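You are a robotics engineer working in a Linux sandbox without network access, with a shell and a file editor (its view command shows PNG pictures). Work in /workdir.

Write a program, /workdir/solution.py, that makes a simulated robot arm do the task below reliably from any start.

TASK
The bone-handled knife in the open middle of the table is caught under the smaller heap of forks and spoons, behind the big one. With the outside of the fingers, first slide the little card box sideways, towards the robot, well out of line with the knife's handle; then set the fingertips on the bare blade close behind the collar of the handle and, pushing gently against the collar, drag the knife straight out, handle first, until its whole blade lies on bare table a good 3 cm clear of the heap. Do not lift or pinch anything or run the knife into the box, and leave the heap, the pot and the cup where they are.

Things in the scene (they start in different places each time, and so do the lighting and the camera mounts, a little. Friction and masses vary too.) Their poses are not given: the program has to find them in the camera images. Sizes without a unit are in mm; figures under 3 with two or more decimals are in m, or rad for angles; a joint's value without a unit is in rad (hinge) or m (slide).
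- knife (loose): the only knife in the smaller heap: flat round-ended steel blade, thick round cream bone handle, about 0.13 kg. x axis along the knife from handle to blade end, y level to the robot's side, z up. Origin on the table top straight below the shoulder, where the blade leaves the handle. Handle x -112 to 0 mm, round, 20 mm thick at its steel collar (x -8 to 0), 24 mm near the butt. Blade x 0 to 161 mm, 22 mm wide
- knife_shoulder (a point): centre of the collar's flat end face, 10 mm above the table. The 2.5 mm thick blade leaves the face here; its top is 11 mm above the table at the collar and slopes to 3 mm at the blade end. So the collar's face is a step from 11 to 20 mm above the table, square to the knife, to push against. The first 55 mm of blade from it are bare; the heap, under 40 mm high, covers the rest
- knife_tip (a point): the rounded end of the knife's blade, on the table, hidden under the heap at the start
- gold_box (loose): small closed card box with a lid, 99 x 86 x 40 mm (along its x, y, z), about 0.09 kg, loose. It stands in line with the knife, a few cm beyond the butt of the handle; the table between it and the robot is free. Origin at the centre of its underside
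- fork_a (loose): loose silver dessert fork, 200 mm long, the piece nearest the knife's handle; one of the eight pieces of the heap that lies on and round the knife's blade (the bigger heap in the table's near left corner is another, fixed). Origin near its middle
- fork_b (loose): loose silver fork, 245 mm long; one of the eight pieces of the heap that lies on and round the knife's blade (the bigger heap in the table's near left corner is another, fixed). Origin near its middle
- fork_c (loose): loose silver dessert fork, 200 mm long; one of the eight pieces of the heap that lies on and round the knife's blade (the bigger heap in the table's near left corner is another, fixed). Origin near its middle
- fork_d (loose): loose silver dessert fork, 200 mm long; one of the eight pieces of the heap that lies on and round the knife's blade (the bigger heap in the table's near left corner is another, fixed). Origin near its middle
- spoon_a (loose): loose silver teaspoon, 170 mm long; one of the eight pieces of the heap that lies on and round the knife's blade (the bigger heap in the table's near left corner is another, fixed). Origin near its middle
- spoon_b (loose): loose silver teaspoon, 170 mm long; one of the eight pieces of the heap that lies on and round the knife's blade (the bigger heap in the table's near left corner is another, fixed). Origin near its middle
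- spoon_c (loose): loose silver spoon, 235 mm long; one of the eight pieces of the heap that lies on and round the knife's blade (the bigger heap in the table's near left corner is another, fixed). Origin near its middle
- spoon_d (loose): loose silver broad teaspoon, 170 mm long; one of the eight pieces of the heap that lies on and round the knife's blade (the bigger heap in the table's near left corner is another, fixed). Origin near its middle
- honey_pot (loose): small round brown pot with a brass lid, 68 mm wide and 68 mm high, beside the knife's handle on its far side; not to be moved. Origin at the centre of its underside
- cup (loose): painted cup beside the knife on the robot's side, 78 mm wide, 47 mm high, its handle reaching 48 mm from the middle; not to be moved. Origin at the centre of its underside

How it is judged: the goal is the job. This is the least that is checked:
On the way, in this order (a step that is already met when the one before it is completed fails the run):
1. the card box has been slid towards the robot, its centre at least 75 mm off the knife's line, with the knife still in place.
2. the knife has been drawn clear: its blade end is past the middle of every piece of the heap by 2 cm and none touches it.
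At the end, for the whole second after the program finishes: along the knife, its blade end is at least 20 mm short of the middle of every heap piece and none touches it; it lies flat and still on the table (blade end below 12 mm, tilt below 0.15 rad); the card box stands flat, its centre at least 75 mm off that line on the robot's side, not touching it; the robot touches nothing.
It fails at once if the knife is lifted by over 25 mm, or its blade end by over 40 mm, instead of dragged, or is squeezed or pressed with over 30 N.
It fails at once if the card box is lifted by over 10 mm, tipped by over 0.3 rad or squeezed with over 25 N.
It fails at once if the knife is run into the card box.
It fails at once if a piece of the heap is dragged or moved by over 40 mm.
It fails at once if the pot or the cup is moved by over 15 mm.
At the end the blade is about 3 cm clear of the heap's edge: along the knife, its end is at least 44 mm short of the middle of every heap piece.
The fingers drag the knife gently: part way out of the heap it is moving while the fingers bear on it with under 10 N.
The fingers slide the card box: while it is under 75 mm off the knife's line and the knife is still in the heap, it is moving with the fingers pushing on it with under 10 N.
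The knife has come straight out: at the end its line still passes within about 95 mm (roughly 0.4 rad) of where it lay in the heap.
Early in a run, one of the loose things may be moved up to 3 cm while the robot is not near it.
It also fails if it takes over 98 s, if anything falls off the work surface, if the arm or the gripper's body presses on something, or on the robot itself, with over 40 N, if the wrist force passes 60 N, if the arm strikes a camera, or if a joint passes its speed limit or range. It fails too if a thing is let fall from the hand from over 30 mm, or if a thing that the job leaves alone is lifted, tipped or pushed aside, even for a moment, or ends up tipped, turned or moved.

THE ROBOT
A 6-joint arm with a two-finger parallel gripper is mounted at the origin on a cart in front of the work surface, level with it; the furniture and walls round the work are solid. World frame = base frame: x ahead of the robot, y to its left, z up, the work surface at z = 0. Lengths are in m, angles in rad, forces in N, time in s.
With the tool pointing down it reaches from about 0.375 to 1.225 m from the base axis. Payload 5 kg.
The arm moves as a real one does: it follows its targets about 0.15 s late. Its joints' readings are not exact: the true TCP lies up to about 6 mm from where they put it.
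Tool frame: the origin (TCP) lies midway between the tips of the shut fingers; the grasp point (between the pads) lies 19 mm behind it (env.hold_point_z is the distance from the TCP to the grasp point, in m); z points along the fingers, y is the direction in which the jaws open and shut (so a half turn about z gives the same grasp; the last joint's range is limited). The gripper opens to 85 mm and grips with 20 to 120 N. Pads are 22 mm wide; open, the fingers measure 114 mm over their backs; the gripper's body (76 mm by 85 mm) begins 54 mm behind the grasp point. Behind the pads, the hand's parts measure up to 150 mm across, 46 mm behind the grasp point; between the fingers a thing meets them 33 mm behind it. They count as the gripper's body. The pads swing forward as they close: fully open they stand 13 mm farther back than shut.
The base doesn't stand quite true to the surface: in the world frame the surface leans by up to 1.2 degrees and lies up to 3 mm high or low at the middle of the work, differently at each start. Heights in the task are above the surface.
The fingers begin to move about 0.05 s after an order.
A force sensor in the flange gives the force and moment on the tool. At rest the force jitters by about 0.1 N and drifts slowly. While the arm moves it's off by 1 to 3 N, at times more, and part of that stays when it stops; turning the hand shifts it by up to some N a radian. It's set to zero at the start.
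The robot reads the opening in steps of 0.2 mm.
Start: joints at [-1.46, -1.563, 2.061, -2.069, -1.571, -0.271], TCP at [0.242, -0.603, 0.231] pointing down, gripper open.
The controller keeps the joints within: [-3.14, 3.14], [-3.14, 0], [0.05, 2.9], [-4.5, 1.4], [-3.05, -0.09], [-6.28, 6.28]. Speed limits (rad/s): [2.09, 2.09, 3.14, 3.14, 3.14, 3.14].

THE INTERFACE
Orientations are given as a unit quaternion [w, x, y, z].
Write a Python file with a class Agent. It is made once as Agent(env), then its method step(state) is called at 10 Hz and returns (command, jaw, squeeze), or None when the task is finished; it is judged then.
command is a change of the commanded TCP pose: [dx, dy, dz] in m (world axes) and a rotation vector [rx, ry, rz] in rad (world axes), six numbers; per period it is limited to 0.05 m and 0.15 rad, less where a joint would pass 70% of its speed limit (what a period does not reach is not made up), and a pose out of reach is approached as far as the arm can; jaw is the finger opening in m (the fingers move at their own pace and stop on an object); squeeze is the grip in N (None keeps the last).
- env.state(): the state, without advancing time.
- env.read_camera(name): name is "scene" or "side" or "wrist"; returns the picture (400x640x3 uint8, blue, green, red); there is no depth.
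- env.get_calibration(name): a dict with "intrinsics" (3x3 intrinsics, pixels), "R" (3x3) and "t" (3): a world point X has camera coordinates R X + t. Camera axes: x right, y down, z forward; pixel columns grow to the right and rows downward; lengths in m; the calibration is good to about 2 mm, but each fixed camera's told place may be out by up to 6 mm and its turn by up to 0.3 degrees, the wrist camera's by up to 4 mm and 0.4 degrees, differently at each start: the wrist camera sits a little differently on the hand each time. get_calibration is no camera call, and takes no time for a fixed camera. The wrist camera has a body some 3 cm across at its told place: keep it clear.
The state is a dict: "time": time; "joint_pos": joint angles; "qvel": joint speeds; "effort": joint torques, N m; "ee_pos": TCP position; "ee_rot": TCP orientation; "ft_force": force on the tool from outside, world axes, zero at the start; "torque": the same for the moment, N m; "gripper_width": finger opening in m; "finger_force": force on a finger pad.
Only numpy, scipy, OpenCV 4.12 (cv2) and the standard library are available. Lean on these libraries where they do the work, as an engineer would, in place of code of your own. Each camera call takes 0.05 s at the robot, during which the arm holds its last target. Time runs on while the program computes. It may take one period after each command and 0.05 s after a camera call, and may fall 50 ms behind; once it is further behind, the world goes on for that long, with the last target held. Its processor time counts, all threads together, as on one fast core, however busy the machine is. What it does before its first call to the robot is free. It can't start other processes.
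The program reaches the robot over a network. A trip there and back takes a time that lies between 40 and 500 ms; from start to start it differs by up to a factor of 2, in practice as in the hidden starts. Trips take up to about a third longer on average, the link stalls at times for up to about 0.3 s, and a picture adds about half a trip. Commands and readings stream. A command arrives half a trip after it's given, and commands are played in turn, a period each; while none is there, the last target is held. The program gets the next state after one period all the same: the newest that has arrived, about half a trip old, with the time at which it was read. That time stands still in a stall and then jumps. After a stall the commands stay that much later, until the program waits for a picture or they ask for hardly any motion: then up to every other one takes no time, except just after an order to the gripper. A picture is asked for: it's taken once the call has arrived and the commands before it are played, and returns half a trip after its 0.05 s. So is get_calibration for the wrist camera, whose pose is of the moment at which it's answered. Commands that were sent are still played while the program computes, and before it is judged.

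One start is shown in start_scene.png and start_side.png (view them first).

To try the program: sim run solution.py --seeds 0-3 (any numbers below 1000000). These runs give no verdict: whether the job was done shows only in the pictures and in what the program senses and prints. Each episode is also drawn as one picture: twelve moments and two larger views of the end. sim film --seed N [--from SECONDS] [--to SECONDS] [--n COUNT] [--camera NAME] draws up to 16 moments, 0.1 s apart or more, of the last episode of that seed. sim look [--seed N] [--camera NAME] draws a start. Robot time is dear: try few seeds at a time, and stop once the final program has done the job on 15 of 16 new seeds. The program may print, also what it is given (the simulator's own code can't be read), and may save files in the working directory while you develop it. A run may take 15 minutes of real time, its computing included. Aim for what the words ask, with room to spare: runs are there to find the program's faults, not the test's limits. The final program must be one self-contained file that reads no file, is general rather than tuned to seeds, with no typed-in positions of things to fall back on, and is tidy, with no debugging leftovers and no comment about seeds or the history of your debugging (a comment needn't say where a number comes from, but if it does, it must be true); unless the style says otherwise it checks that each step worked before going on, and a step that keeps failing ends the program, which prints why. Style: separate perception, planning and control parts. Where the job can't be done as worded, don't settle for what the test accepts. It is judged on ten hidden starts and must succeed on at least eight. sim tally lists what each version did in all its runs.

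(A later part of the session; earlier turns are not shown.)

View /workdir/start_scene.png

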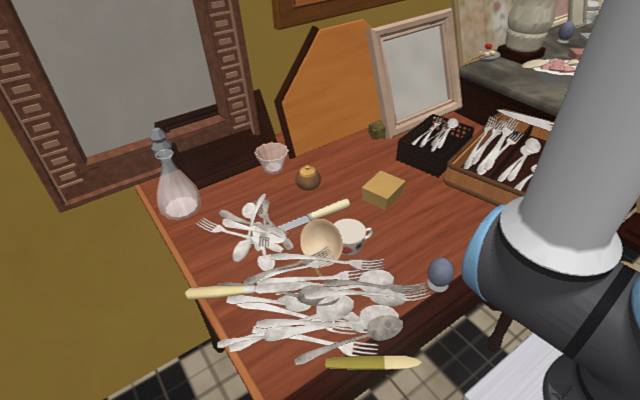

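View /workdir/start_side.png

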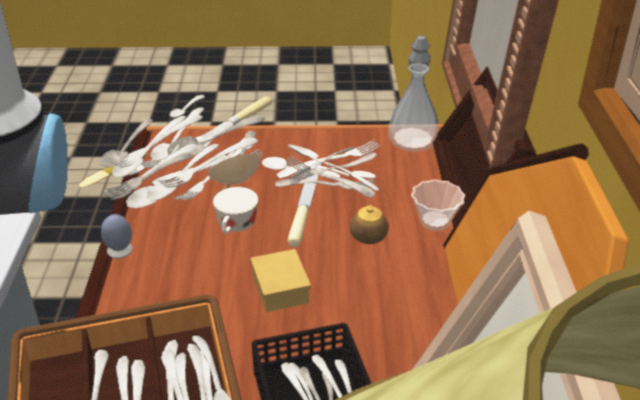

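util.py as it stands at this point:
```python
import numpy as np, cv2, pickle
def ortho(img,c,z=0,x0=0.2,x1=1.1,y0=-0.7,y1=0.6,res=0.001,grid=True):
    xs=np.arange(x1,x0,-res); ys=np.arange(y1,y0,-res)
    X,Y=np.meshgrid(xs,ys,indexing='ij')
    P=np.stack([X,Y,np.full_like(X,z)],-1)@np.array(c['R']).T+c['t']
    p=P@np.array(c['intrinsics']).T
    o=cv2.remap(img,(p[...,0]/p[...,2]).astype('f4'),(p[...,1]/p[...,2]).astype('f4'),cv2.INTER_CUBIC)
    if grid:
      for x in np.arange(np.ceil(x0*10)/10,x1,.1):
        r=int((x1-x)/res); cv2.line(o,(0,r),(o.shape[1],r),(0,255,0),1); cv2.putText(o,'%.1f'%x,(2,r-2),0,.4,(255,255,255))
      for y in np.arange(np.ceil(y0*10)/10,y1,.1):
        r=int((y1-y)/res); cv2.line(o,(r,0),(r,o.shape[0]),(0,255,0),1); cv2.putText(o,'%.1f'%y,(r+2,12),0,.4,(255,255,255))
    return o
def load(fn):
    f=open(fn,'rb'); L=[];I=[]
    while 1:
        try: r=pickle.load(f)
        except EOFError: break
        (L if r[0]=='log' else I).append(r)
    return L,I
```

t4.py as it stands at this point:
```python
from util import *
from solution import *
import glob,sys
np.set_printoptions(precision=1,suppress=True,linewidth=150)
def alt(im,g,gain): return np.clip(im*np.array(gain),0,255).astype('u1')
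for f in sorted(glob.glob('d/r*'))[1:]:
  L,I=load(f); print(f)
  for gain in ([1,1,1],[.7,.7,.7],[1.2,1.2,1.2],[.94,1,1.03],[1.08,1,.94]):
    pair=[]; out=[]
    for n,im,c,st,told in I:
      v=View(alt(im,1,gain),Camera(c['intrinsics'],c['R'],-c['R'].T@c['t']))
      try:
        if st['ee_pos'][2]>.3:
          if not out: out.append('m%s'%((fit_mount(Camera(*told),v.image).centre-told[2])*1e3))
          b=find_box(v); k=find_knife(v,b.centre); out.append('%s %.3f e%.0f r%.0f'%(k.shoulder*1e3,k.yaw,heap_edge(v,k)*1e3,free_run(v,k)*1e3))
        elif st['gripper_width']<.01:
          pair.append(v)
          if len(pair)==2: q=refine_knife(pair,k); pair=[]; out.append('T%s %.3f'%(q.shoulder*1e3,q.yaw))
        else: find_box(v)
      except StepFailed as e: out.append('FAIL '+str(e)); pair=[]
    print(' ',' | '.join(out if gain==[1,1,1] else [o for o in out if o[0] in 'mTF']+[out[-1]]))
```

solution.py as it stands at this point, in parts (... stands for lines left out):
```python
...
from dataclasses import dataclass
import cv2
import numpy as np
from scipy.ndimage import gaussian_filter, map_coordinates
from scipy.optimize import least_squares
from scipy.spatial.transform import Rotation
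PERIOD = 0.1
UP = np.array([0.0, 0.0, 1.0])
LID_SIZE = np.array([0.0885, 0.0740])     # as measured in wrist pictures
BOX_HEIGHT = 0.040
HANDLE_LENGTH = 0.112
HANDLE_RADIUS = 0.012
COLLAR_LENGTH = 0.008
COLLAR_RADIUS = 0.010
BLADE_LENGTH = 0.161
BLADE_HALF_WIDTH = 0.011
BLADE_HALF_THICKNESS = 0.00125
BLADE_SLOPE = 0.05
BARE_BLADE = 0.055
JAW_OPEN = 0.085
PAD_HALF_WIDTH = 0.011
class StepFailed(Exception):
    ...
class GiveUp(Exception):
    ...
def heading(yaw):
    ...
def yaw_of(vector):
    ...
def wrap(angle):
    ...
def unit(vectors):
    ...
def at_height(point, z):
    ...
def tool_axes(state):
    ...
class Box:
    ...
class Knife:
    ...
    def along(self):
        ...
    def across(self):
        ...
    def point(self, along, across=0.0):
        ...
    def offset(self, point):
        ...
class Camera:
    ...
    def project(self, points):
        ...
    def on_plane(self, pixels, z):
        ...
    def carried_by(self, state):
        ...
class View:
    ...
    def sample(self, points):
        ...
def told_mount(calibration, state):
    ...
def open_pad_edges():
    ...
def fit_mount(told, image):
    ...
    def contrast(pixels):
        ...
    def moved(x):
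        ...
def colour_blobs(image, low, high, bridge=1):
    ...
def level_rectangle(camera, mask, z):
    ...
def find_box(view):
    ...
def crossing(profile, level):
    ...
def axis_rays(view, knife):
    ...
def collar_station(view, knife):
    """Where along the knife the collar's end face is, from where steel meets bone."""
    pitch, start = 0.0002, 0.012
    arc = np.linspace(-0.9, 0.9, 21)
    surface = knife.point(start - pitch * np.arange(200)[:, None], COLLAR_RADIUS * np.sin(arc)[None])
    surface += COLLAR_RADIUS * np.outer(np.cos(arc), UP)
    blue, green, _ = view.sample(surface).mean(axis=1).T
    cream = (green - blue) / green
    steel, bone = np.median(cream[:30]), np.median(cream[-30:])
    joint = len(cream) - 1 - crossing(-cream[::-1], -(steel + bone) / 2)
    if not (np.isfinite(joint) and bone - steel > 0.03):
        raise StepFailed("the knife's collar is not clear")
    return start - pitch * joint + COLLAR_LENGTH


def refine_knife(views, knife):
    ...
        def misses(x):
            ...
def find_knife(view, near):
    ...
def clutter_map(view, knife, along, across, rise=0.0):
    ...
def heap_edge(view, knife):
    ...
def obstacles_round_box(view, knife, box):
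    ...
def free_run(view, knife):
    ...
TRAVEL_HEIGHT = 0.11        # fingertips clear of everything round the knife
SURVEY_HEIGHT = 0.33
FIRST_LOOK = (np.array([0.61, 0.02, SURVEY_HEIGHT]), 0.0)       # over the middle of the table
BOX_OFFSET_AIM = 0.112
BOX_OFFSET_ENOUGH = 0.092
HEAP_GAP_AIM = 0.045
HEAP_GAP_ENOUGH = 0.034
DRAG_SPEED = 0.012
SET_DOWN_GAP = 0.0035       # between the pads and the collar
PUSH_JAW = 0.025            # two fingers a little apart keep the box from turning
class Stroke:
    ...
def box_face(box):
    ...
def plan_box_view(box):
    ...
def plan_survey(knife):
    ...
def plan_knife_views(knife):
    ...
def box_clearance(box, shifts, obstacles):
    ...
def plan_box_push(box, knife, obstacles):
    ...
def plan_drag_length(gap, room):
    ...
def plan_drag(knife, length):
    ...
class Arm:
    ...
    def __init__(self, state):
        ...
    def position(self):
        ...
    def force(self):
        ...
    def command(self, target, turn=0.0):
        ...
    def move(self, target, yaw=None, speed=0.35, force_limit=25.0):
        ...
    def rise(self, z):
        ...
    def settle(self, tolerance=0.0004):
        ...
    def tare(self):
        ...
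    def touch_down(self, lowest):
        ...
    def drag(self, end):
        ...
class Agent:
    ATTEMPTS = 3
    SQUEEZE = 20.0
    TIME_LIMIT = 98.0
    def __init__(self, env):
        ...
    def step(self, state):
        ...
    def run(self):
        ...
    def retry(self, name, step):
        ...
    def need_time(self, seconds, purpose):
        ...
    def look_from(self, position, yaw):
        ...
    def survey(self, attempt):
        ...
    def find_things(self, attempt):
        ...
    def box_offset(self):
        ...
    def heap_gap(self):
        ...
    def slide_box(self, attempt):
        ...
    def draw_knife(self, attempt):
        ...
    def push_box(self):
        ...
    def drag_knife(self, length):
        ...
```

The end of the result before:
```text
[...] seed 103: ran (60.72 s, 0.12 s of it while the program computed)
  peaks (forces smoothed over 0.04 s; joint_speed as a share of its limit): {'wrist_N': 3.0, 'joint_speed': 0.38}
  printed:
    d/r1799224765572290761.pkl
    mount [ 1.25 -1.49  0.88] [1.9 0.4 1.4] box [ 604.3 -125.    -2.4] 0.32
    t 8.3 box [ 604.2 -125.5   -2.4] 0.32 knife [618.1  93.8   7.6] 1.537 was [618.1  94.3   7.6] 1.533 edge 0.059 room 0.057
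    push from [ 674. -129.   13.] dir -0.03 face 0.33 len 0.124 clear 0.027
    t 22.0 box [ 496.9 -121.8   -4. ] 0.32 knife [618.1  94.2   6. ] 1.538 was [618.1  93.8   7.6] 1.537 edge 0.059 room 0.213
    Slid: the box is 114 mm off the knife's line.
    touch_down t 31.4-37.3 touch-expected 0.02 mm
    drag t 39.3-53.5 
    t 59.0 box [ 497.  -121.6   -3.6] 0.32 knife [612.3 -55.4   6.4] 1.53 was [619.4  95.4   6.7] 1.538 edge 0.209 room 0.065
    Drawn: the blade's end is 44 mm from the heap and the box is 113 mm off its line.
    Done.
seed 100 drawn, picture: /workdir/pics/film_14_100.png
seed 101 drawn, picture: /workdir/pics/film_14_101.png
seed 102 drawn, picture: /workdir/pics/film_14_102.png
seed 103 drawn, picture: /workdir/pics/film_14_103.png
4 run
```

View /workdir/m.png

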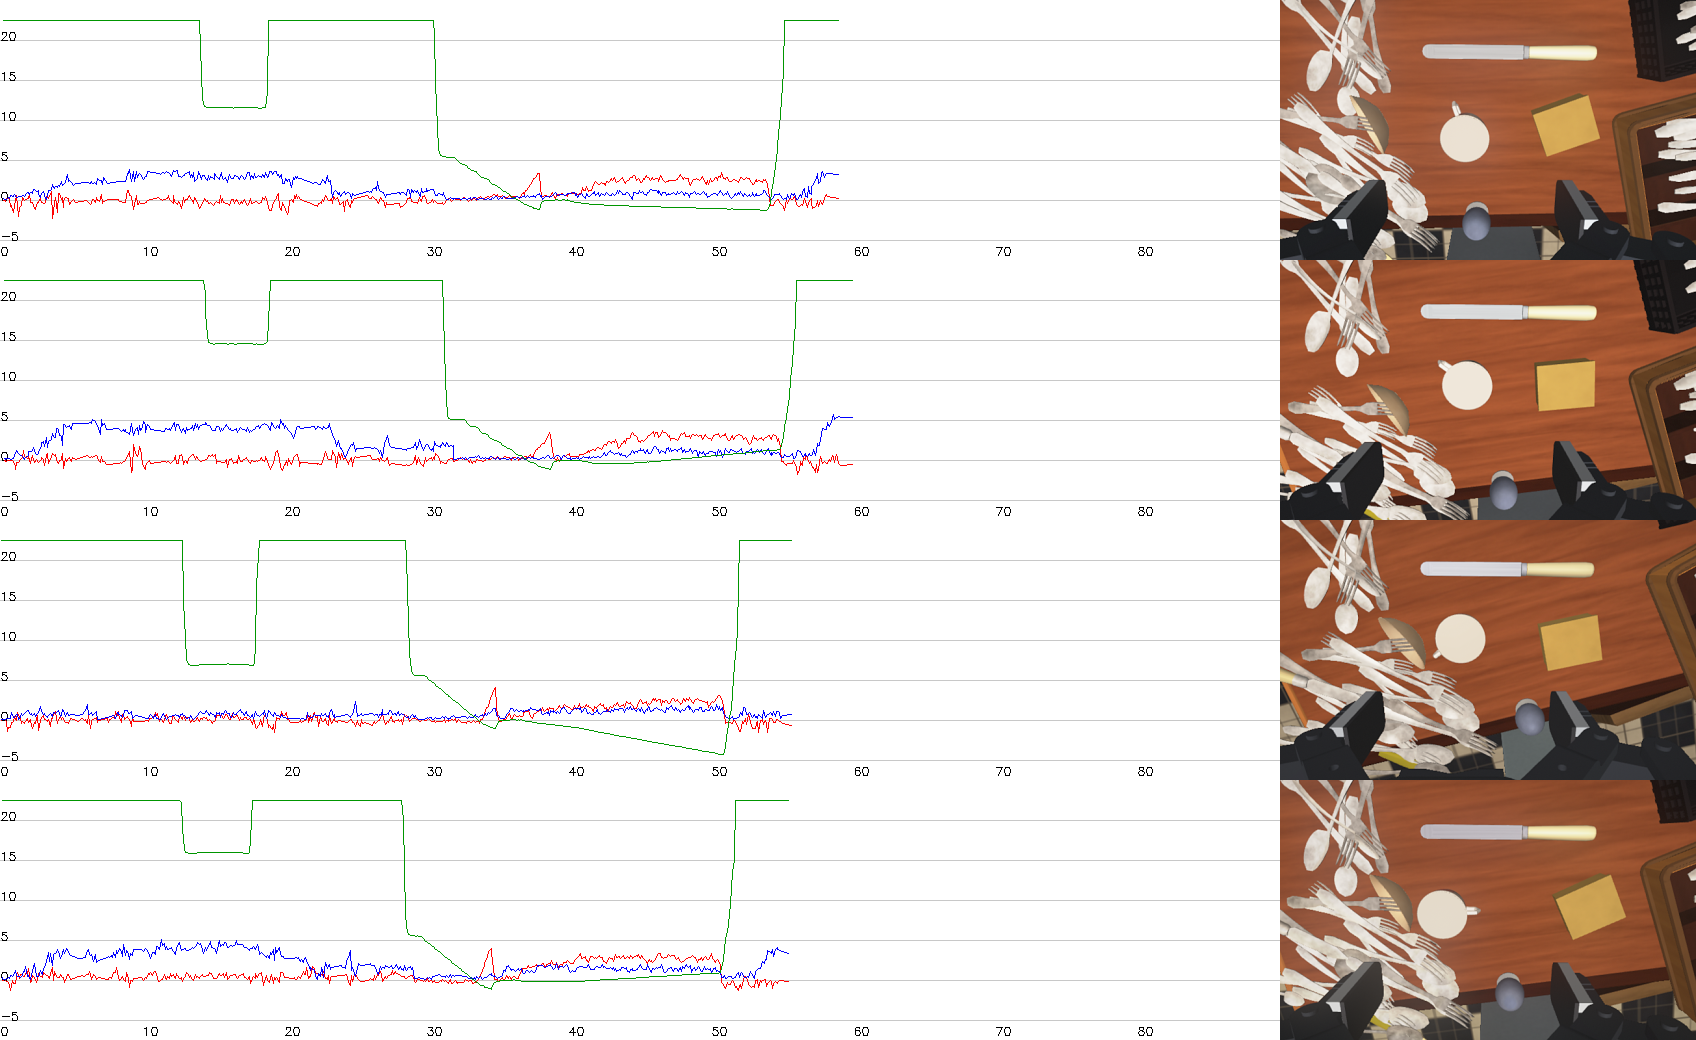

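```bash
cd /workdir; python3 -c "
from util import *
import glob
W=[]
for f in sorted(glob.glob('d/r*'))[-4:]:
  L,I=load(f); a,b=I[3][1],I[-1][1]; o=b.copy(); o[...,1]=a[...,1]; W.append(o)
cv2.imwrite('m.png',np.vstack([np.hstack(W[:2]),np.hstack(W[2:])]))
"; sim film --seed 100 --from 12 --to 52 --n 9 --camera side
```

View /workdir/m.png

```text
picture: /workdir/pics/part_1_100.png
```

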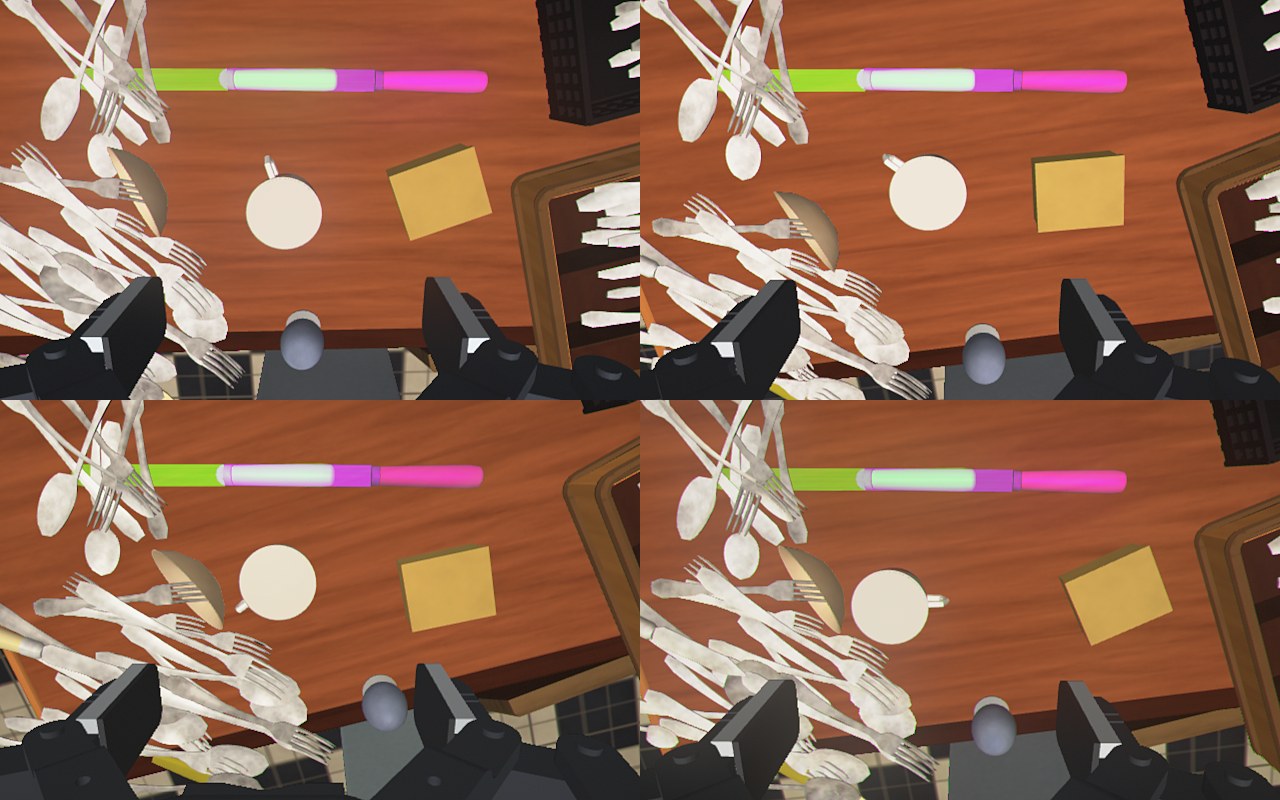

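View /workdir/pics/part_1_100.png

```bash
cd /workdir; python3 - <<'E'
s=open('solution.py').read()
def rep(a,b):
    global s
    assert s.count(a)==1,a
    s=s.replace(a,b)
rep("    cream = (green - blue) / green\n","    cream = (green - blue) / green + 0.3 * green / 255      # yellower, or in a highlight brighter\n")
open('solution.py','w').write(s)
E
python3 t4.py > o.txt; grep -c FAIL o.txt; grep -o 'T\[[^]]*\]' o.txt | awk 'NR%5==1' | head -20; sed -n '/^# ---.* planning/,$p' solution.py; awk 'length>120' solution.py
```

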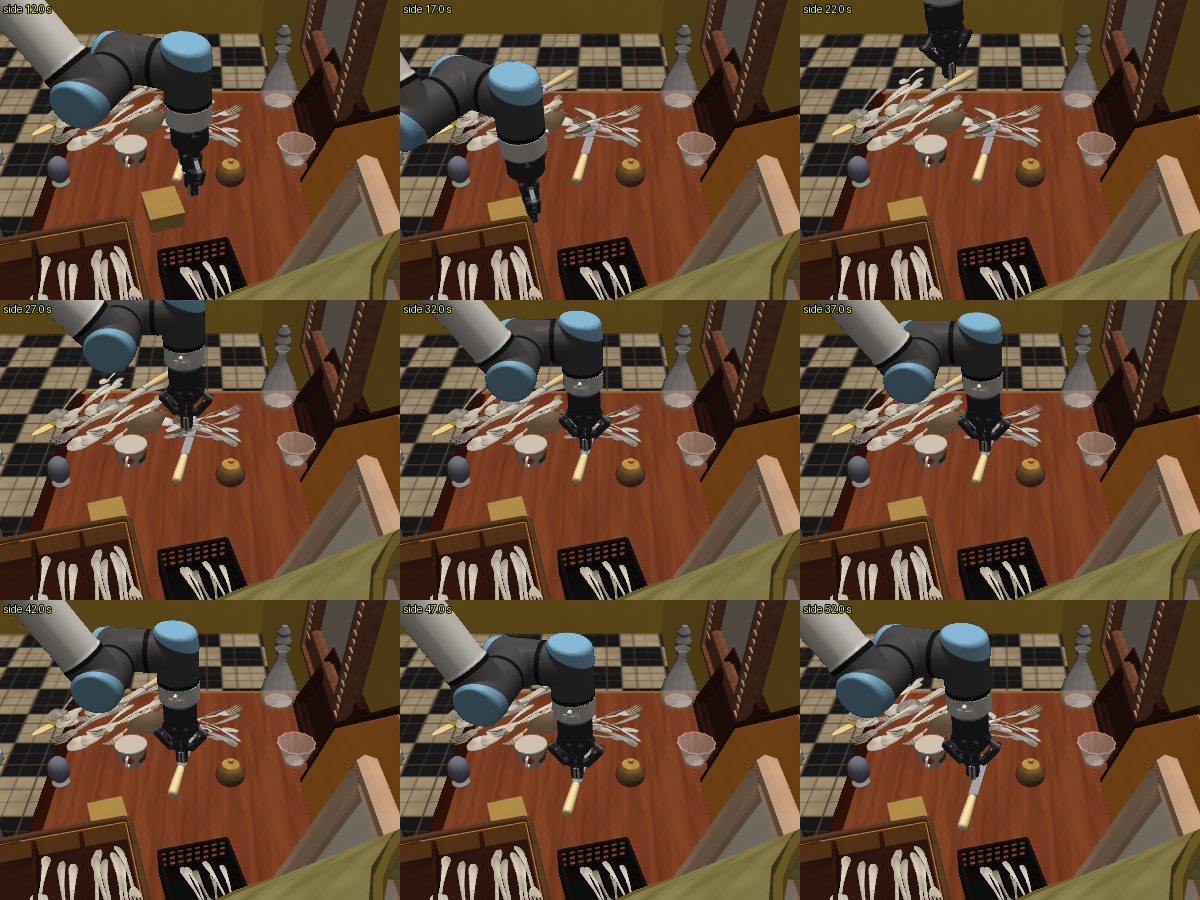

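```text
1
T[636.1  97.9  11.6]
T[637.8  81.3   6.5]
T[650.1  91.8   8.8]
T[633.4  81.2  10.3]
T[633.4  81.2  10.3]
T[647.3 145.7   9.4]
T[619.4  95.1   6.7]
T[650.8 105.7   7.4]
T[611.8 124.1   7.8]
T[611.7 122.2   8.9]
# ------------------------------------------------------------------- planning

TRAVEL_HEIGHT = 0.11        # fingertips clear of everything round the knife
SURVEY_HEIGHT = 0.33
FIRST_LOOK = (np.array([0.61, 0.02, SURVEY_HEIGHT]), 0.0)       # over the middle of the table
BOX_OFFSET_AIM = 0.112
BOX_OFFSET_ENOUGH = 0.092
HEAP_GAP_AIM = 0.045
HEAP_GAP_ENOUGH = 0.034
DRAG_SPEED = 0.012
SET_DOWN_GAP = 0.0035       # between the pads and the collar
PUSH_JAW = 0.025            # two fingers a little apart keep the box from turning


@dataclass
class Stroke:
    """A straight level push with the sides of the pads."""
    start: np.ndarray
    direction: np.ndarray
    length: float
    yaw: float


def box_face(box):
    """Heading of the outward normal of the box's face farthest from the robot, and its depth."""
    quarter = min(range(4), key=lambda k: abs(wrap(box.yaw + k * np.pi / 2)))
    return wrap(box.yaw + quarter * np.pi / 2), LID_SIZE[quarter % 2] / 2


def plan_box_view(box):
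    yaw, _ = box_face(box)
    return box.centre - 0.022 * heading(yaw) + 0.13 * UP, yaw


def plan_survey(knife):
    """A pose that shows the heap's edge, the knife's whole way out and the box beside it."""
    return at_height(knife.point(-0.085, 0.068), SURVEY_HEIGHT), wrap(knife.yaw - np.pi / 2)


def plan_knife_views(knife):
    yaw = wrap(knife.yaw + np.pi)
    return [(knife.point(0.012, side * 0.045) + (TRAVEL_HEIGHT - COLLAR_RADIUS) * UP, yaw) for side in (1, -1)]


def box_clearance(box, shifts, obstacles):
    """Least distance between the obstacles and the box as it passes through the given shifts."""
    axes = np.array([heading(box.yaw), heading(box.yaw + np.pi / 2)])
    local = (obstacles - box.centre) @ axes.T - (shifts @ axes.T)[:, None]
    outside = np.abs(local) - LID_SIZE / 2
    return (np.linalg.norm(np.maximum(outside, 0), axis=-1) + np.minimum(outside.max(axis=-1), 0)).min()


def plan_box_push(box, knife, obstacles):
    """Push through the box's centre, slanting from square to its face only to gain clearance."""
    max_slant, ample, standoff, height = 0.36, 0.030, 0.016, 0.016
    yaw, depth = box_face(box)
    options = []
    for slant in np.linspace(-max_slant, max_slant, 13):
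        direction = -heading(yaw - slant)
        sideways = direction @ knife.across
        if sideways > 0.7:
            slide = (BOX_OFFSET_AIM - knife.offset(box.centre)) / sideways
            clearance = box_clearance(box, np.outer(np.linspace(0.2, 1, 9), slide * direction), obstacles)
            start = box.centre - direction * (depth + PAD_HALF_WIDTH + standoff) / np.cos(slant) + height * UP
            merit = min(clearance, ample) - 0.02 * abs(slant) + 0.02 * sideways
            options.append((merit, clearance, Stroke(start, direction, standoff / np.cos(slant) + slide, yaw)))
    _, clearance, stroke = max(options, key=lambda option: option[0], default=(0.0, -1.0, None))
    if clearance < 0:
        raise StepFailed("no free way to slide the box was found")
    return stroke


def plan_drag_length(gap, room):
    """Far enough to clear the heap, but short of whatever stands beyond the butt."""
    length = min(HEAP_GAP_AIM - gap, room - 0.007)
    if length < 0.004:
        raise GiveUp("there is no room beyond the handle to draw the knife further")
    return length


def plan_drag(knife, length):
    """Start on the blade just behind the collar and follow the knife's line."""
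    start = knife.point(SET_DOWN_GAP + PAD_HALF_WIDTH) + (BLADE_HALF_THICKNESS - BLADE_SLOPE * SET_DOWN_GAP) * UP
    return Stroke(start, -knife.along, SET_DOWN_GAP + length, wrap(knife.yaw + np.pi))


# -------------------------------------------------------------------- control

class Arm:
    """Keeps the commanded pose and offers motions as generators of commands."""

    def __init__(self, state):
        self.state = state
        self.target = np.array(state["ee_pos"], float)
        self.yaw = yaw_of(tool_axes(state)[:, 0])
        self.jaw = JAW_OPEN
        self.force_zero = np.zeros(3)

    @property
    def position(self):
        return np.asarray(self.state["ee_pos"])

    @property
    def force(self):
        return np.asarray(self.state["ft_force"]) - self.force_zero

    def command(self, target, turn=0.0):
        change = np.r_[target - self.target, 0.0, 0.0, turn]
        self.target, self.yaw = np.array(target), self.yaw + turn
        return change

    def move(self, target, yaw=None, speed=0.35, force_limit=25.0):
        """A straight move with smooth ends, at a peak speed, stopped by a change of force."""
        start, start_yaw, start_force = self.target, self.yaw, self.force
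        turn = 0.0 if yaw is None else wrap(yaw - start_yaw)
        seconds = 1.5 * max(np.linalg.norm(target - start) / speed, abs(turn) / 1.2)
        count = int(seconds / PERIOD) + 3
        for u in np.arange(1, count + 1) / count:
            if np.linalg.norm(self.force - start_force) > force_limit:
                raise GiveUp("the hand met something unexpected")
            share = u * u * (3 - 2 * u)
            yield self.command(start + share * (target - start), start_yaw + share * turn - self.yaw)

    def rise(self, z):
        """Straight up, whatever the hand may be touching."""
        if self.target[2] < z:
            yield from self.move(at_height(self.target, z), speed=0.25, force_limit=np.inf)

    def settle(self, tolerance=0.0004):
        """Wait until the readings show the arm at its target and the jaw at its opening."""
        for _ in range(40):
            if (np.linalg.norm(self.position - self.target) < tolerance
                    and abs(wrap(yaw_of(tool_axes(self.state)[:, 0]) - self.yaw)) < 0.004
                    and abs(self.state["gripper_width"] - self.jaw) < 0.002):
                return
            yield np.zeros(6)
        raise GiveUp("the arm does not reach its target")

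    def tare(self):
        readings = []
        for _ in range(4):
            yield np.zeros(6)
            readings.append(self.state["ft_force"])
        self.force_zero = np.mean(readings, axis=0)

    def touch_down(self, lowest):
        """Creep down until the fingertips touch, and return that height.

        The arm is stiff and its readings come late, so the target never leads
        the last reading by more than a fraction of a millimetre: that bounds
        the force however slow the link is.
        """
        lead, top_speed, threshold = 0.00035, 0.0009, 1.8
        while self.force[2] < threshold:
            if self.position[2] < lowest:
                raise StepFailed("the fingertips did not find the blade")
            z = max(self.position[2] - lead, self.target[2] - top_speed * PERIOD)
            yield self.command(at_height(self.target, z))
        return self.position[2]

    def drag(self, end):
        """Move level to a point while the fingertips rest lightly on what is under them."""
        press = 2.5
        height_gain, slope_gain = 3e-5, 2e-4    # per N of error
        arm_yield = 4e-5                        # m per N
        max_slope = 0.027
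        start = self.target
        direction = at_height(end - start, 0.0)
        length = np.linalg.norm(direction)
        direction /= length
        done, slope, speed = 0.0, 0.0, 0.003
        while done < length:
            force = self.force
            if np.linalg.norm(force[:2]) > 14.0 or force[2] > 22.0:
                raise StepFailed("the knife takes too much force")
            ahead = done - (self.position - start) @ direction
            if ahead < 0.012:
                speed = min(speed + 0.0002, DRAG_SPEED)
                done = min(done + speed * PERIOD, length)
            error = force[2] - press
            slope = np.clip(slope + slope_gain * error, -max_slope, max_slope)
            z = self.position[2] + height_gain * error + slope * ahead - arm_yield * press
            bound = 0.001 + max_slope * done
            z = np.clip(z, start[2] - bound, start[2] + bound)
            yield self.command(at_height(start + done * direction, z))


# ----------------------------------------------------------------------- task

class Agent:
    ATTEMPTS = 3
    SQUEEZE = 20.0
    TIME_LIMIT = 98.0

    def __init__(self, env):
        self.env = env
        state = env.state()
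        self.arm = Arm(state)
        self.told = self.mount = told_mount(env.get_calibration("wrist"), state)
        self.box = self.knife = None
        self.knife_at_start = None
        self.survey_view = None     # None once anything may have moved since it was taken
        self.script = self.run()

    def step(self, state):
        self.arm.state = state
        command = next(self.script, None)
        return None if command is None else (command, self.arm.jaw, self.SQUEEZE)

    def run(self):
        try:
            yield from self.arm.rise(SURVEY_HEIGHT)
            yield from self.retry("finding the knife and the box", self.find_things)
            yield from self.retry("sliding the box", self.slide_box)
            self.knife_at_start = self.knife
            yield from self.retry("drawing the knife", self.draw_knife)
            print("Done.")
        except GiveUp as reason:
            print(f"Stopped: {reason}.")
            yield from self.arm.rise(TRAVEL_HEIGHT)

    def retry(self, name, step):
        for attempt in range(self.ATTEMPTS):
            try:
                return (yield from step(attempt))
            except StepFailed as reason:
                print(f"Attempt {attempt + 1} at {name}: {reason}.")
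                yield from self.arm.rise(TRAVEL_HEIGHT)
        raise GiveUp(f"{name} failed {self.ATTEMPTS} times")

    def need_time(self, seconds, purpose):
        if self.arm.state["time"] + seconds > self.TIME_LIMIT:
            raise GiveUp(f"there is no time left for {purpose}")

    def look_from(self, position, yaw):
        yield from self.arm.move(position, yaw)
        yield from self.arm.settle()
        image = self.env.read_camera("wrist")
        yield np.zeros(6)
        return View(image, self.mount.carried_by(self.arm.state))

    def survey(self, attempt):
        """Find the box and the knife again from above, unless they are known already."""
        if self.survey_view is not None:
            return
        self.need_time(8.0, "another look")
        self.arm.jaw = JAW_OPEN
        position, yaw = plan_survey(self.knife_at_start or self.knife)
        view = yield from self.look_from(position + attempt * 0.02 * UP, yaw)
        self.box = find_box(view)
        self.knife = find_knife(view, self.box.centre)
        self.survey_view = view

    def find_things(self, attempt):
        position, yaw = FIRST_LOOK
        view = yield from self.look_from(position + attempt * np.array([-0.02, -0.02, 0.03]), yaw)
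        self.mount = fit_mount(self.told, view.image)
        view.camera = self.mount.carried_by(self.arm.state)
        self.box = find_box(view)
        self.knife = find_knife(view, self.box.centre)

    def box_offset(self):
        return self.knife.offset(self.box.centre)

    def heap_gap(self):
        """From the blade's end to the heap: its seen edge, or where it may begin if that is nearer."""
        earliest = (self.knife_at_start.point(BARE_BLADE) - self.knife.shoulder) @ self.knife.along
        return min(heap_edge(self.survey_view, self.knife), earliest) - BLADE_LENGTH

    def slide_box(self, attempt):
        yield from self.survey(attempt)
        if self.box_offset() < BOX_OFFSET_ENOUGH:
            yield from self.push_box()
            yield from self.survey(attempt)
        report = f"the box is {self.box_offset() * 1e3:.0f} mm off the knife's line"
        if self.box_offset() < BOX_OFFSET_ENOUGH:
            raise StepFailed(report)
        print(f"Slid: {report}.")

    def draw_knife(self, attempt):
        yield from self.survey(attempt)
        if self.heap_gap() < HEAP_GAP_ENOUGH:
            yield from self.drag_knife(plan_drag_length(self.heap_gap(), free_run(self.survey_view, self.knife)))
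            yield from self.survey(attempt)
        report = f"the blade's end is {self.heap_gap() * 1e3:.0f} mm from the heap"
        if self.heap_gap() < HEAP_GAP_ENOUGH:
            raise StepFailed(report)
        print(f"Drawn: {report} and the box is {self.box_offset() * 1e3:.0f} mm off its line.")

    def push_box(self):
        arm = self.arm
        obstacles = obstacles_round_box(self.survey_view, self.knife, self.box)
        self.survey_view = None
        self.box = find_box((yield from self.look_from(*plan_box_view(self.box))))
        push = plan_box_push(self.box, self.knife, obstacles)
        end = push.start + push.length * push.direction
        arm.jaw = PUSH_JAW
        yield from arm.move(push.start + 0.06 * UP, push.yaw, speed=0.2)
        yield from arm.move(push.start, speed=0.08)
        yield from arm.move(end, speed=0.05, force_limit=10.0)
        yield from arm.move(end - 0.008 * push.direction, speed=0.05)
        yield from arm.rise(TRAVEL_HEIGHT)

    def drag_knife(self, length):
        arm = self.arm
        self.need_time(22.0 + length / DRAG_SPEED, "dragging the knife")
        self.survey_view = None
        arm.jaw = 0.0
        views = []
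        for pose in plan_knife_views(self.knife):
            views.append((yield from self.look_from(*pose)))
        self.knife = refine_knife(views, self.knife)
        drag = plan_drag(self.knife, length)

        yield from arm.move(drag.start + 0.06 * UP, drag.yaw, speed=0.2)
        yield from arm.move(drag.start + 0.0025 * UP, speed=0.07)
        yield from arm.settle(0.0001)
        yield from arm.tare()
        blade = yield from arm.touch_down(drag.start[2] - 0.005)

        # With the weight just off the blade, close the gap so that the collar takes the push.
        eased = at_height(drag.start, blade + 0.0003)
        yield arm.command(eased)
        yield from arm.move(eased + (SET_DOWN_GAP + 0.0025) * drag.direction, speed=0.008)
        yield from arm.settle()
        yield from arm.drag(drag.start + drag.length * drag.direction)

        yield from arm.move(arm.target + 0.002 * UP, speed=0.02, force_limit=np.inf)
        yield from arm.move(arm.target + 0.004 * UP - 0.003 * drag.direction, speed=0.02, force_limit=np.inf)
        yield from arm.rise(TRAVEL_HEIGHT)
```

```bash
cd /workdir; grep FAIL o.txt; python3 -c "
from util import *
from solution import *
np.set_printoptions(precision=2,suppress=True,linewidth=170)
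L,I=load('d/r1799224429652885143.pkl')
k=Knife(np.array([.587,-.0879,.0074]),1.295)
for j in (8,9):
 for g in (1,1.2):
  n,im,c,st,_=I[j]; v=View(np.clip(im*g,0,255).astype('u1'),Camera(c['intrinsics'],c['R'],-c['R'].T@c['t']))
  arc = np.linspace(-0.9, 0.9, 21)
  s = k.point(.012 - .002 * np.arange(20)[:, None], .01 * np.sin(arc)[None])+.01 * np.outer(np.cos(arc), UP)
  b,gr,_=v.sample(s).mean(1).T; print((gr-b)/gr+.3*gr/255)
"
```

```text
  m[-0.5  1.5  1.7] | T[633.4  81.3  10.3] 1.303 | FAIL the knife's collar is not clear | [585.4 -87.7   6.8] 1.294 e236 r87
[0.22 0.22 0.22 0.22 0.22 0.22 0.22 0.22 0.22 0.22 0.16 0.44 0.43 0.44 0.43 0.43 0.43 0.43 0.43 0.43]
[0.27 0.27 0.27 0.27 0.27 0.27 0.26 0.26 0.26 0.26 0.19 0.38 0.38 0.38 0.38 0.38 0.37 0.37 0.37 0.37]
[0.25 0.25 0.25 0.25 0.25 0.25 0.25 0.25 0.25 0.25 0.36 0.4  0.4  0.39 0.39 0.39 0.39 0.39 0.39 0.39]
[0.3  0.3  0.3  0.3  0.3  0.3  0.29 0.29 0.3  0.29 0.38 0.34 0.34 0.34 0.33 0.33 0.33 0.33 0.33 0.32]
```

```bash
cd /workdir; md5sum solution.py; sim run solution.py --seeds 200-203; sim run solution.py --seeds 204-207
```

```text
6d014bd5446de21b8f51299740ac8662  solution.py
seed 200: ran (59.96 s, 0.09 s of it while the program computed)
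  peaks (forces smoothed over 0.04 s; joint_speed as a share of its limit): {'wrist_N': 3.36, 'joint_speed': 0.37}
  printed:
    Slid: the box is 113 mm off the knife's line.
    Drawn: the blade's end is 45 mm from the heap and the box is 111 mm off its line.
    Done.
seed 201: ran (60.29 s, 0.07 s of it while the program computed)
  peaks (forces smoothed over 0.04 s; joint_speed as a share of its limit): {'wrist_N': 3.18, 'joint_speed': 0.37}
  printed:
    Slid: the box is 113 mm off the knife's line.
    Drawn: the blade's end is 45 mm from the heap and the box is 112 mm off its line.
    Done.
seed 202: ran (57.43 s, 0.09 s of it while the program computed)
  peaks (forces smoothed over 0.04 s; joint_speed as a share of its limit): {'wrist_N': 4.15, 'joint_speed': 0.38}
  printed:
    Slid: the box is 113 mm off the knife's line.
    Drawn: the blade's end is 44 mm from the heap and the box is 112 mm off its line.
    Done.
seed 203: ran (62.91 s, 0.06 s of it while the program computed)
  peaks (forces smoothed over 0.04 s; joint_speed as a share of its limit): {'wrist_N': 3.56, 'joint_speed': 0.37}
  printed:
    Slid: the box is 113 mm off the knife's line.
    Drawn: the blade's end is 43 mm from the heap and the box is 111 mm off its line.
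    Done.
seed 200 drawn, picture: /workdir/pics/film_18_200.png
seed 201 drawn, picture: /workdir/pics/film_18_201.png
seed 202 drawn, picture: /workdir/pics/film_18_202.png
seed 203 drawn, picture: /workdir/pics/film_18_203.png
4 run
seed 204: ran (60.44 s, 0.05 s of it while the program computed)
  peaks (forces smoothed over 0.04 s; joint_speed as a share of its limit): {'wrist_N': 3.46, 'joint_speed': 0.37}
  printed:
    Slid: the box is 114 mm off the knife's line.
    Drawn: the blade's end is 45 mm from the heap and the box is 113 mm off its line.
    Done.
seed 205: ran (56.38 s, 0.12 s of it while the program computed)
  peaks (forces smoothed over 0.04 s; joint_speed as a share of its limit): {'wrist_N': 3.67, 'joint_speed': 0.37}
  printed:
    Slid: the box is 114 mm off the knife's line.
    Drawn: the blade's end is 44 mm from the heap and the box is 112 mm off its line.
    Done.
seed 206: ran (58.83 s, 0.12 s of it while the program computed)
  peaks (forces smoothed over 0.04 s; joint_speed as a share of its limit): {'wrist_N': 3.91, 'joint_speed': 0.37}
  printed:
    Slid: the box is 114 mm off the knife's line.
    Drawn: the blade's end is 45 mm from the heap and the box is 112 mm off its line.
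    Done.
seed 207: ran (59.13 s, 0.1 s of it while the program computed)
  peaks (forces smoothed over 0.04 s; joint_speed as a share of its limit): {'wrist_N': 3.86, 'joint_speed': 0.37}
  printed:
    Slid: the box is 113 mm off the knife's line.
    Drawn: the blade's end is 42 mm from the heap and the box is 112 mm off its line.
    Done.
seed 204 drawn, picture: /workdir/pics/film_22_204.png
seed 205 drawn, picture: /workdir/pics/film_22_205.png
seed 206 drawn, picture: /workdir/pics/film_22_206.png
seed 207 drawn, picture: /workdir/pics/film_22_207.png
4 run
```

```bash
cd /workdir; sim run solution.py --seeds 208-211; sim run solution.py --seeds 212-215; python3 -c "
import cv2,glob,numpy as np
T=[]
for s in range(200,216):
  f=cv2.imread(glob.glob(f'pics/film_*_{s}.png')[0])
  a=cv2.resize(f[60:150,95:225],(260,180),interpolation=cv2.INTER_CUBIC); b=cv2.resize(f[735-225:825-225,995:1125],(260,180),interpolation=cv2.INTER_CUBIC)
  t=np.hstack([a,b]); cv2.putText(t,str(s),(2,14),0,.5,(0,255,0)); T.append(t)
T+=[T[0]*0]*2
cv2.imwrite('m.png',np.vstack([np.hstack(T[i:i+3]) for i in range(0,18,3)]))
T=[cv2.imread(glob.glob(f'pics/film_*_{s}.png')[0])[800:1100,720:1100] for s in range(200,216)]
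cv2.imwrite('m2.png',np.vstack([np.hstack(T[i:i+4]) for i in range(0,16,4)]))
"; sim tally; md5sum solution.py
```

View /workdir/m.png

View /workdir/m2.png

```text
seed 208: ran (56.36 s, 0.1 s of it while the program computed)
  peaks (forces smoothed over 0.04 s; joint_speed as a share of its limit): {'wrist_N': 3.68, 'joint_speed': 0.37}
  printed:
    Slid: the box is 113 mm off the knife's line.
    Drawn: the blade's end is 44 mm from the heap and the box is 111 mm off its line.
    Done.
seed 209: ran (57.73 s, 0.07 s of it while the program computed)
  peaks (forces smoothed over 0.04 s; joint_speed as a share of its limit): {'wrist_N': 3.44, 'joint_speed': 0.37}
  printed:
    Slid: the box is 113 mm off the knife's line.
    Drawn: the blade's end is 42 mm from the heap and the box is 112 mm off its line.
    Done.
seed 210: ran (56.37 s, 0.09 s of it while the program computed)
  peaks (forces smoothed over 0.04 s; joint_speed as a share of its limit): {'wrist_N': 3.25, 'joint_speed': 0.37}
  printed:
    Slid: the box is 113 mm off the knife's line.
    Drawn: the blade's end is 42 mm from the heap and the box is 112 mm off its line.
    Done.
seed 211: ran (56.72 s, 0.09 s of it while the program computed)
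  peaks (forces smoothed over 0.04 s; joint_speed as a share of its limit): {'wrist_N': 3.81, 'joint_speed': 0.38}
  printed:
    Slid: the box is 113 mm off the knife's line.
    Drawn: the blade's end is 44 mm from the heap and the box is 112 mm off its line.
    Done.
seed 208 drawn, picture: /workdir/pics/film_26_208.png
seed 209 drawn, picture: /workdir/pics/film_26_209.png
seed 210 drawn, picture: /workdir/pics/film_26_210.png
seed 211 drawn, picture: /workdir/pics/film_26_211.png
4 run
seed 212: ran (59.48 s, 0.12 s of it while the program computed)
  peaks (forces smoothed over 0.04 s; joint_speed as a share of its limit): {'wrist_N': 3.2, 'joint_speed': 0.38}
  printed:
    Slid: the box is 113 mm off the knife's line.
    Drawn: the blade's end is 44 mm from the heap and the box is 112 mm off its line.
    Done.
seed 213: ran (58.36 s, 0.09 s of it while the program computed)
  peaks (forces smoothed over 0.04 s; joint_speed as a share of its limit): {'wrist_N': 3.63, 'joint_speed': 0.37}
  printed:
    Slid: the box is 114 mm off the knife's line.
    Drawn: the blade's end is 44 mm from the heap and the box is 112 mm off its line.
    Done.
seed 214: ran (61.17 s, 0.1 s of it while the program computed)
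  peaks (forces smoothed over 0.04 s; joint_speed as a share of its limit): {'wrist_N': 3.5, 'joint_speed': 0.38}
  printed:
    Slid: the box is 113 mm off the knife's line.
    Drawn: the blade's end is 45 mm from the heap and the box is 112 mm off its line.
    Done.
seed 215: ran (59.08 s, 0.13 s of it while the program computed)
  peaks (forces smoothed over 0.04 s; joint_speed as a share of its limit): {'wrist_N': 3.51, 'joint_speed': 0.37}
  printed:
    Slid: the box is 114 mm off the knife's line.
    Drawn: the blade's end is 41 mm from the heap and the box is 113 mm off its line.
    Done.
seed 212 drawn, picture: /workdir/pics/film_30_212.png
seed 213 drawn, picture: /workdir/pics/film_30_213.png
seed 214 drawn, picture: /workdir/pics/film_30_214.png
seed 215 drawn, picture: /workdir/pics/film_30_215.png
4 run
version 1, probe0.py: 1 runs, on seeds 0; peak wrist force 0 N, highest fall 0 mm, largest shift of a thing to be left alone 0 mm
version 2, probe1.py: 2 runs, on seeds 0,2; peak wrist force 61 N, highest fall 0 mm, largest shift of a thing to be left alone 0 mm
version 3, probe1.py: 1 runs, on seeds 2; peak wrist force 56 N, highest fall 0 mm, largest shift of a thing to be left alone 0 mm
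version 4, dev.py: 1 runs, on seeds 2; peak wrist force 3 N, highest fall 0 mm, largest shift of a thing to be left alone 0 mm
version 5, dev.py: 2 runs, on seeds 0,11; peak wrist force 4 N, highest fall 0 mm, largest shift of a thing to be left alone 0 mm
version 6, dev.py: 3 runs, on seeds 7-8,13; peak wrist force 4 N, highest fall 0 mm, largest shift of a thing to be left alone 0 mm
version 7, dev.py: 4 runs, on seeds 100-103; peak wrist force 4 N, highest fall 0 mm, largest shift of a thing to be left alone 0 mm
version 8, solution.py as it stands: 16 runs, on seeds 200-215; peak wrist force 4 N, highest fall 0 mm, largest shift of a thing to be left alone 0 mm
6d014bd5446de21b8f51299740ac8662  solution.py
```

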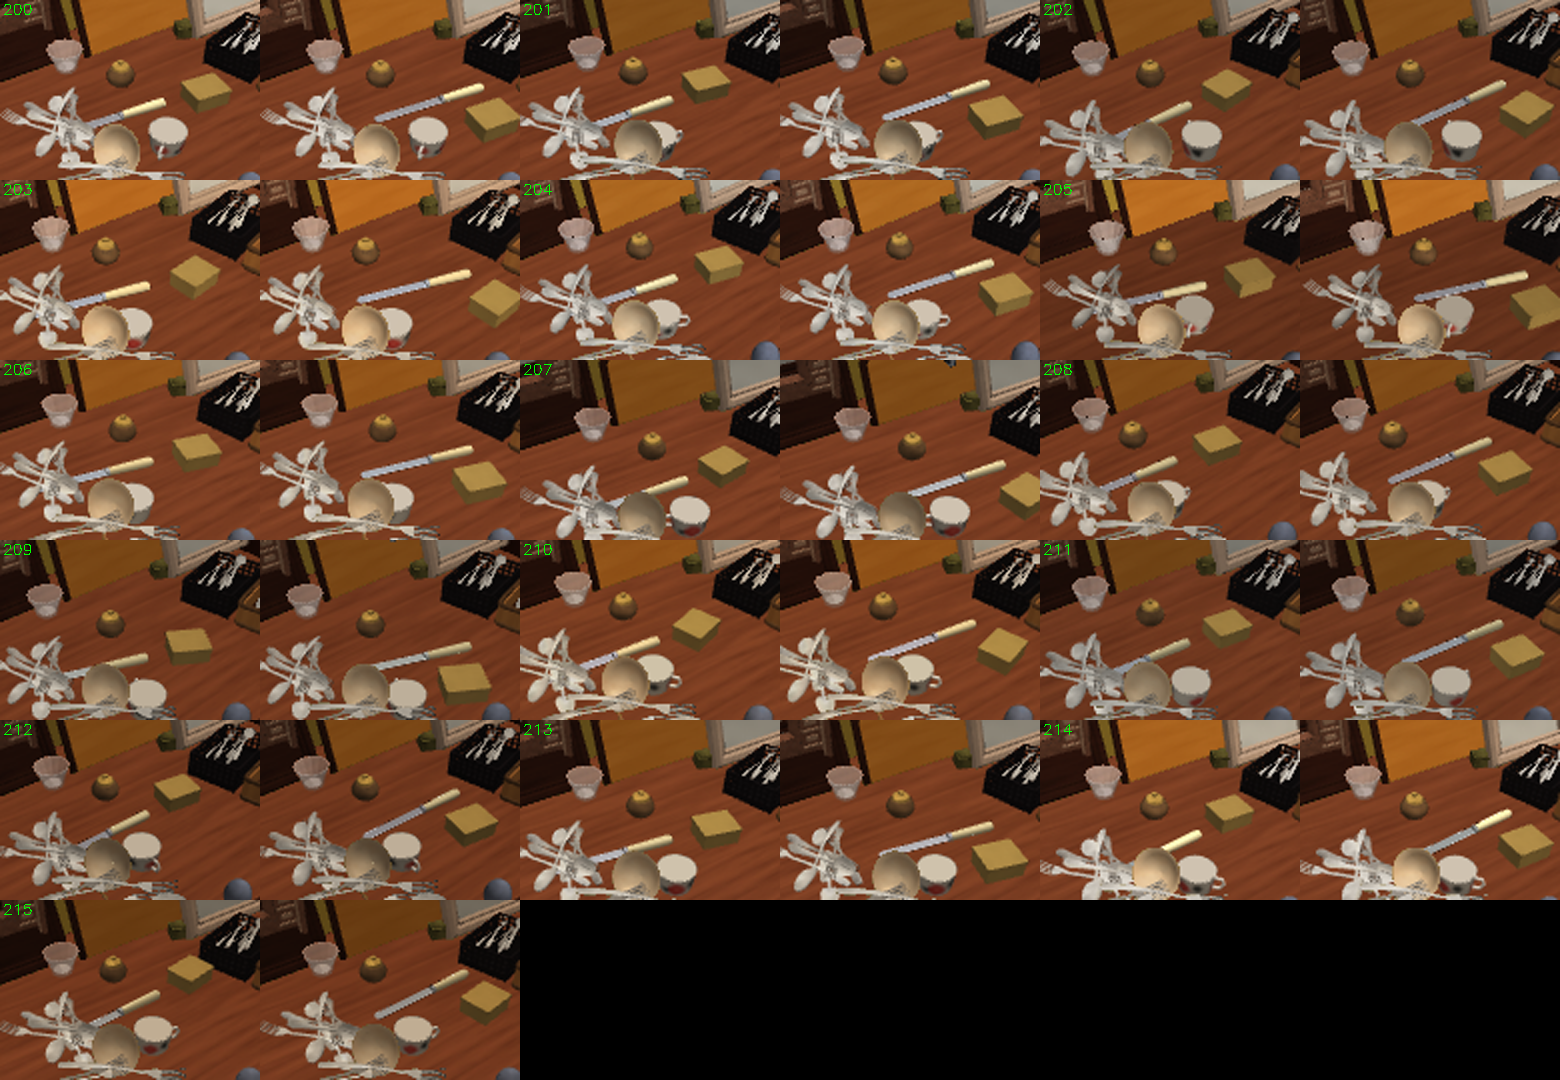

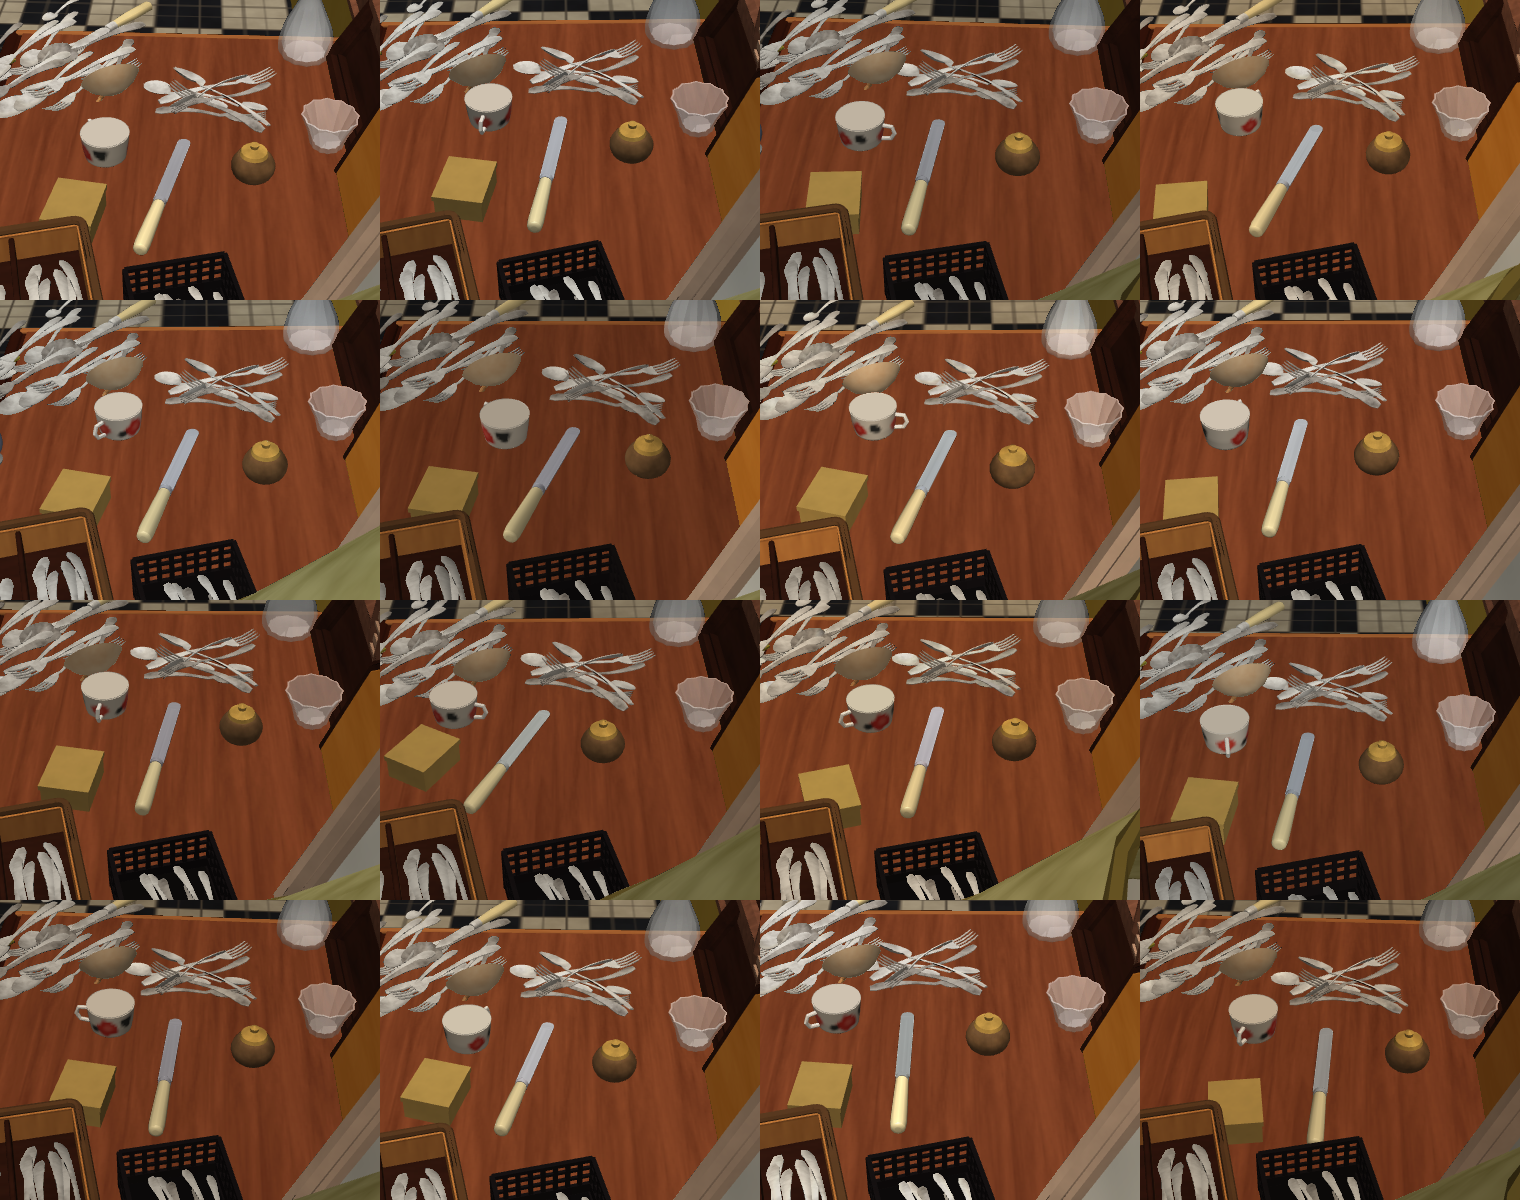

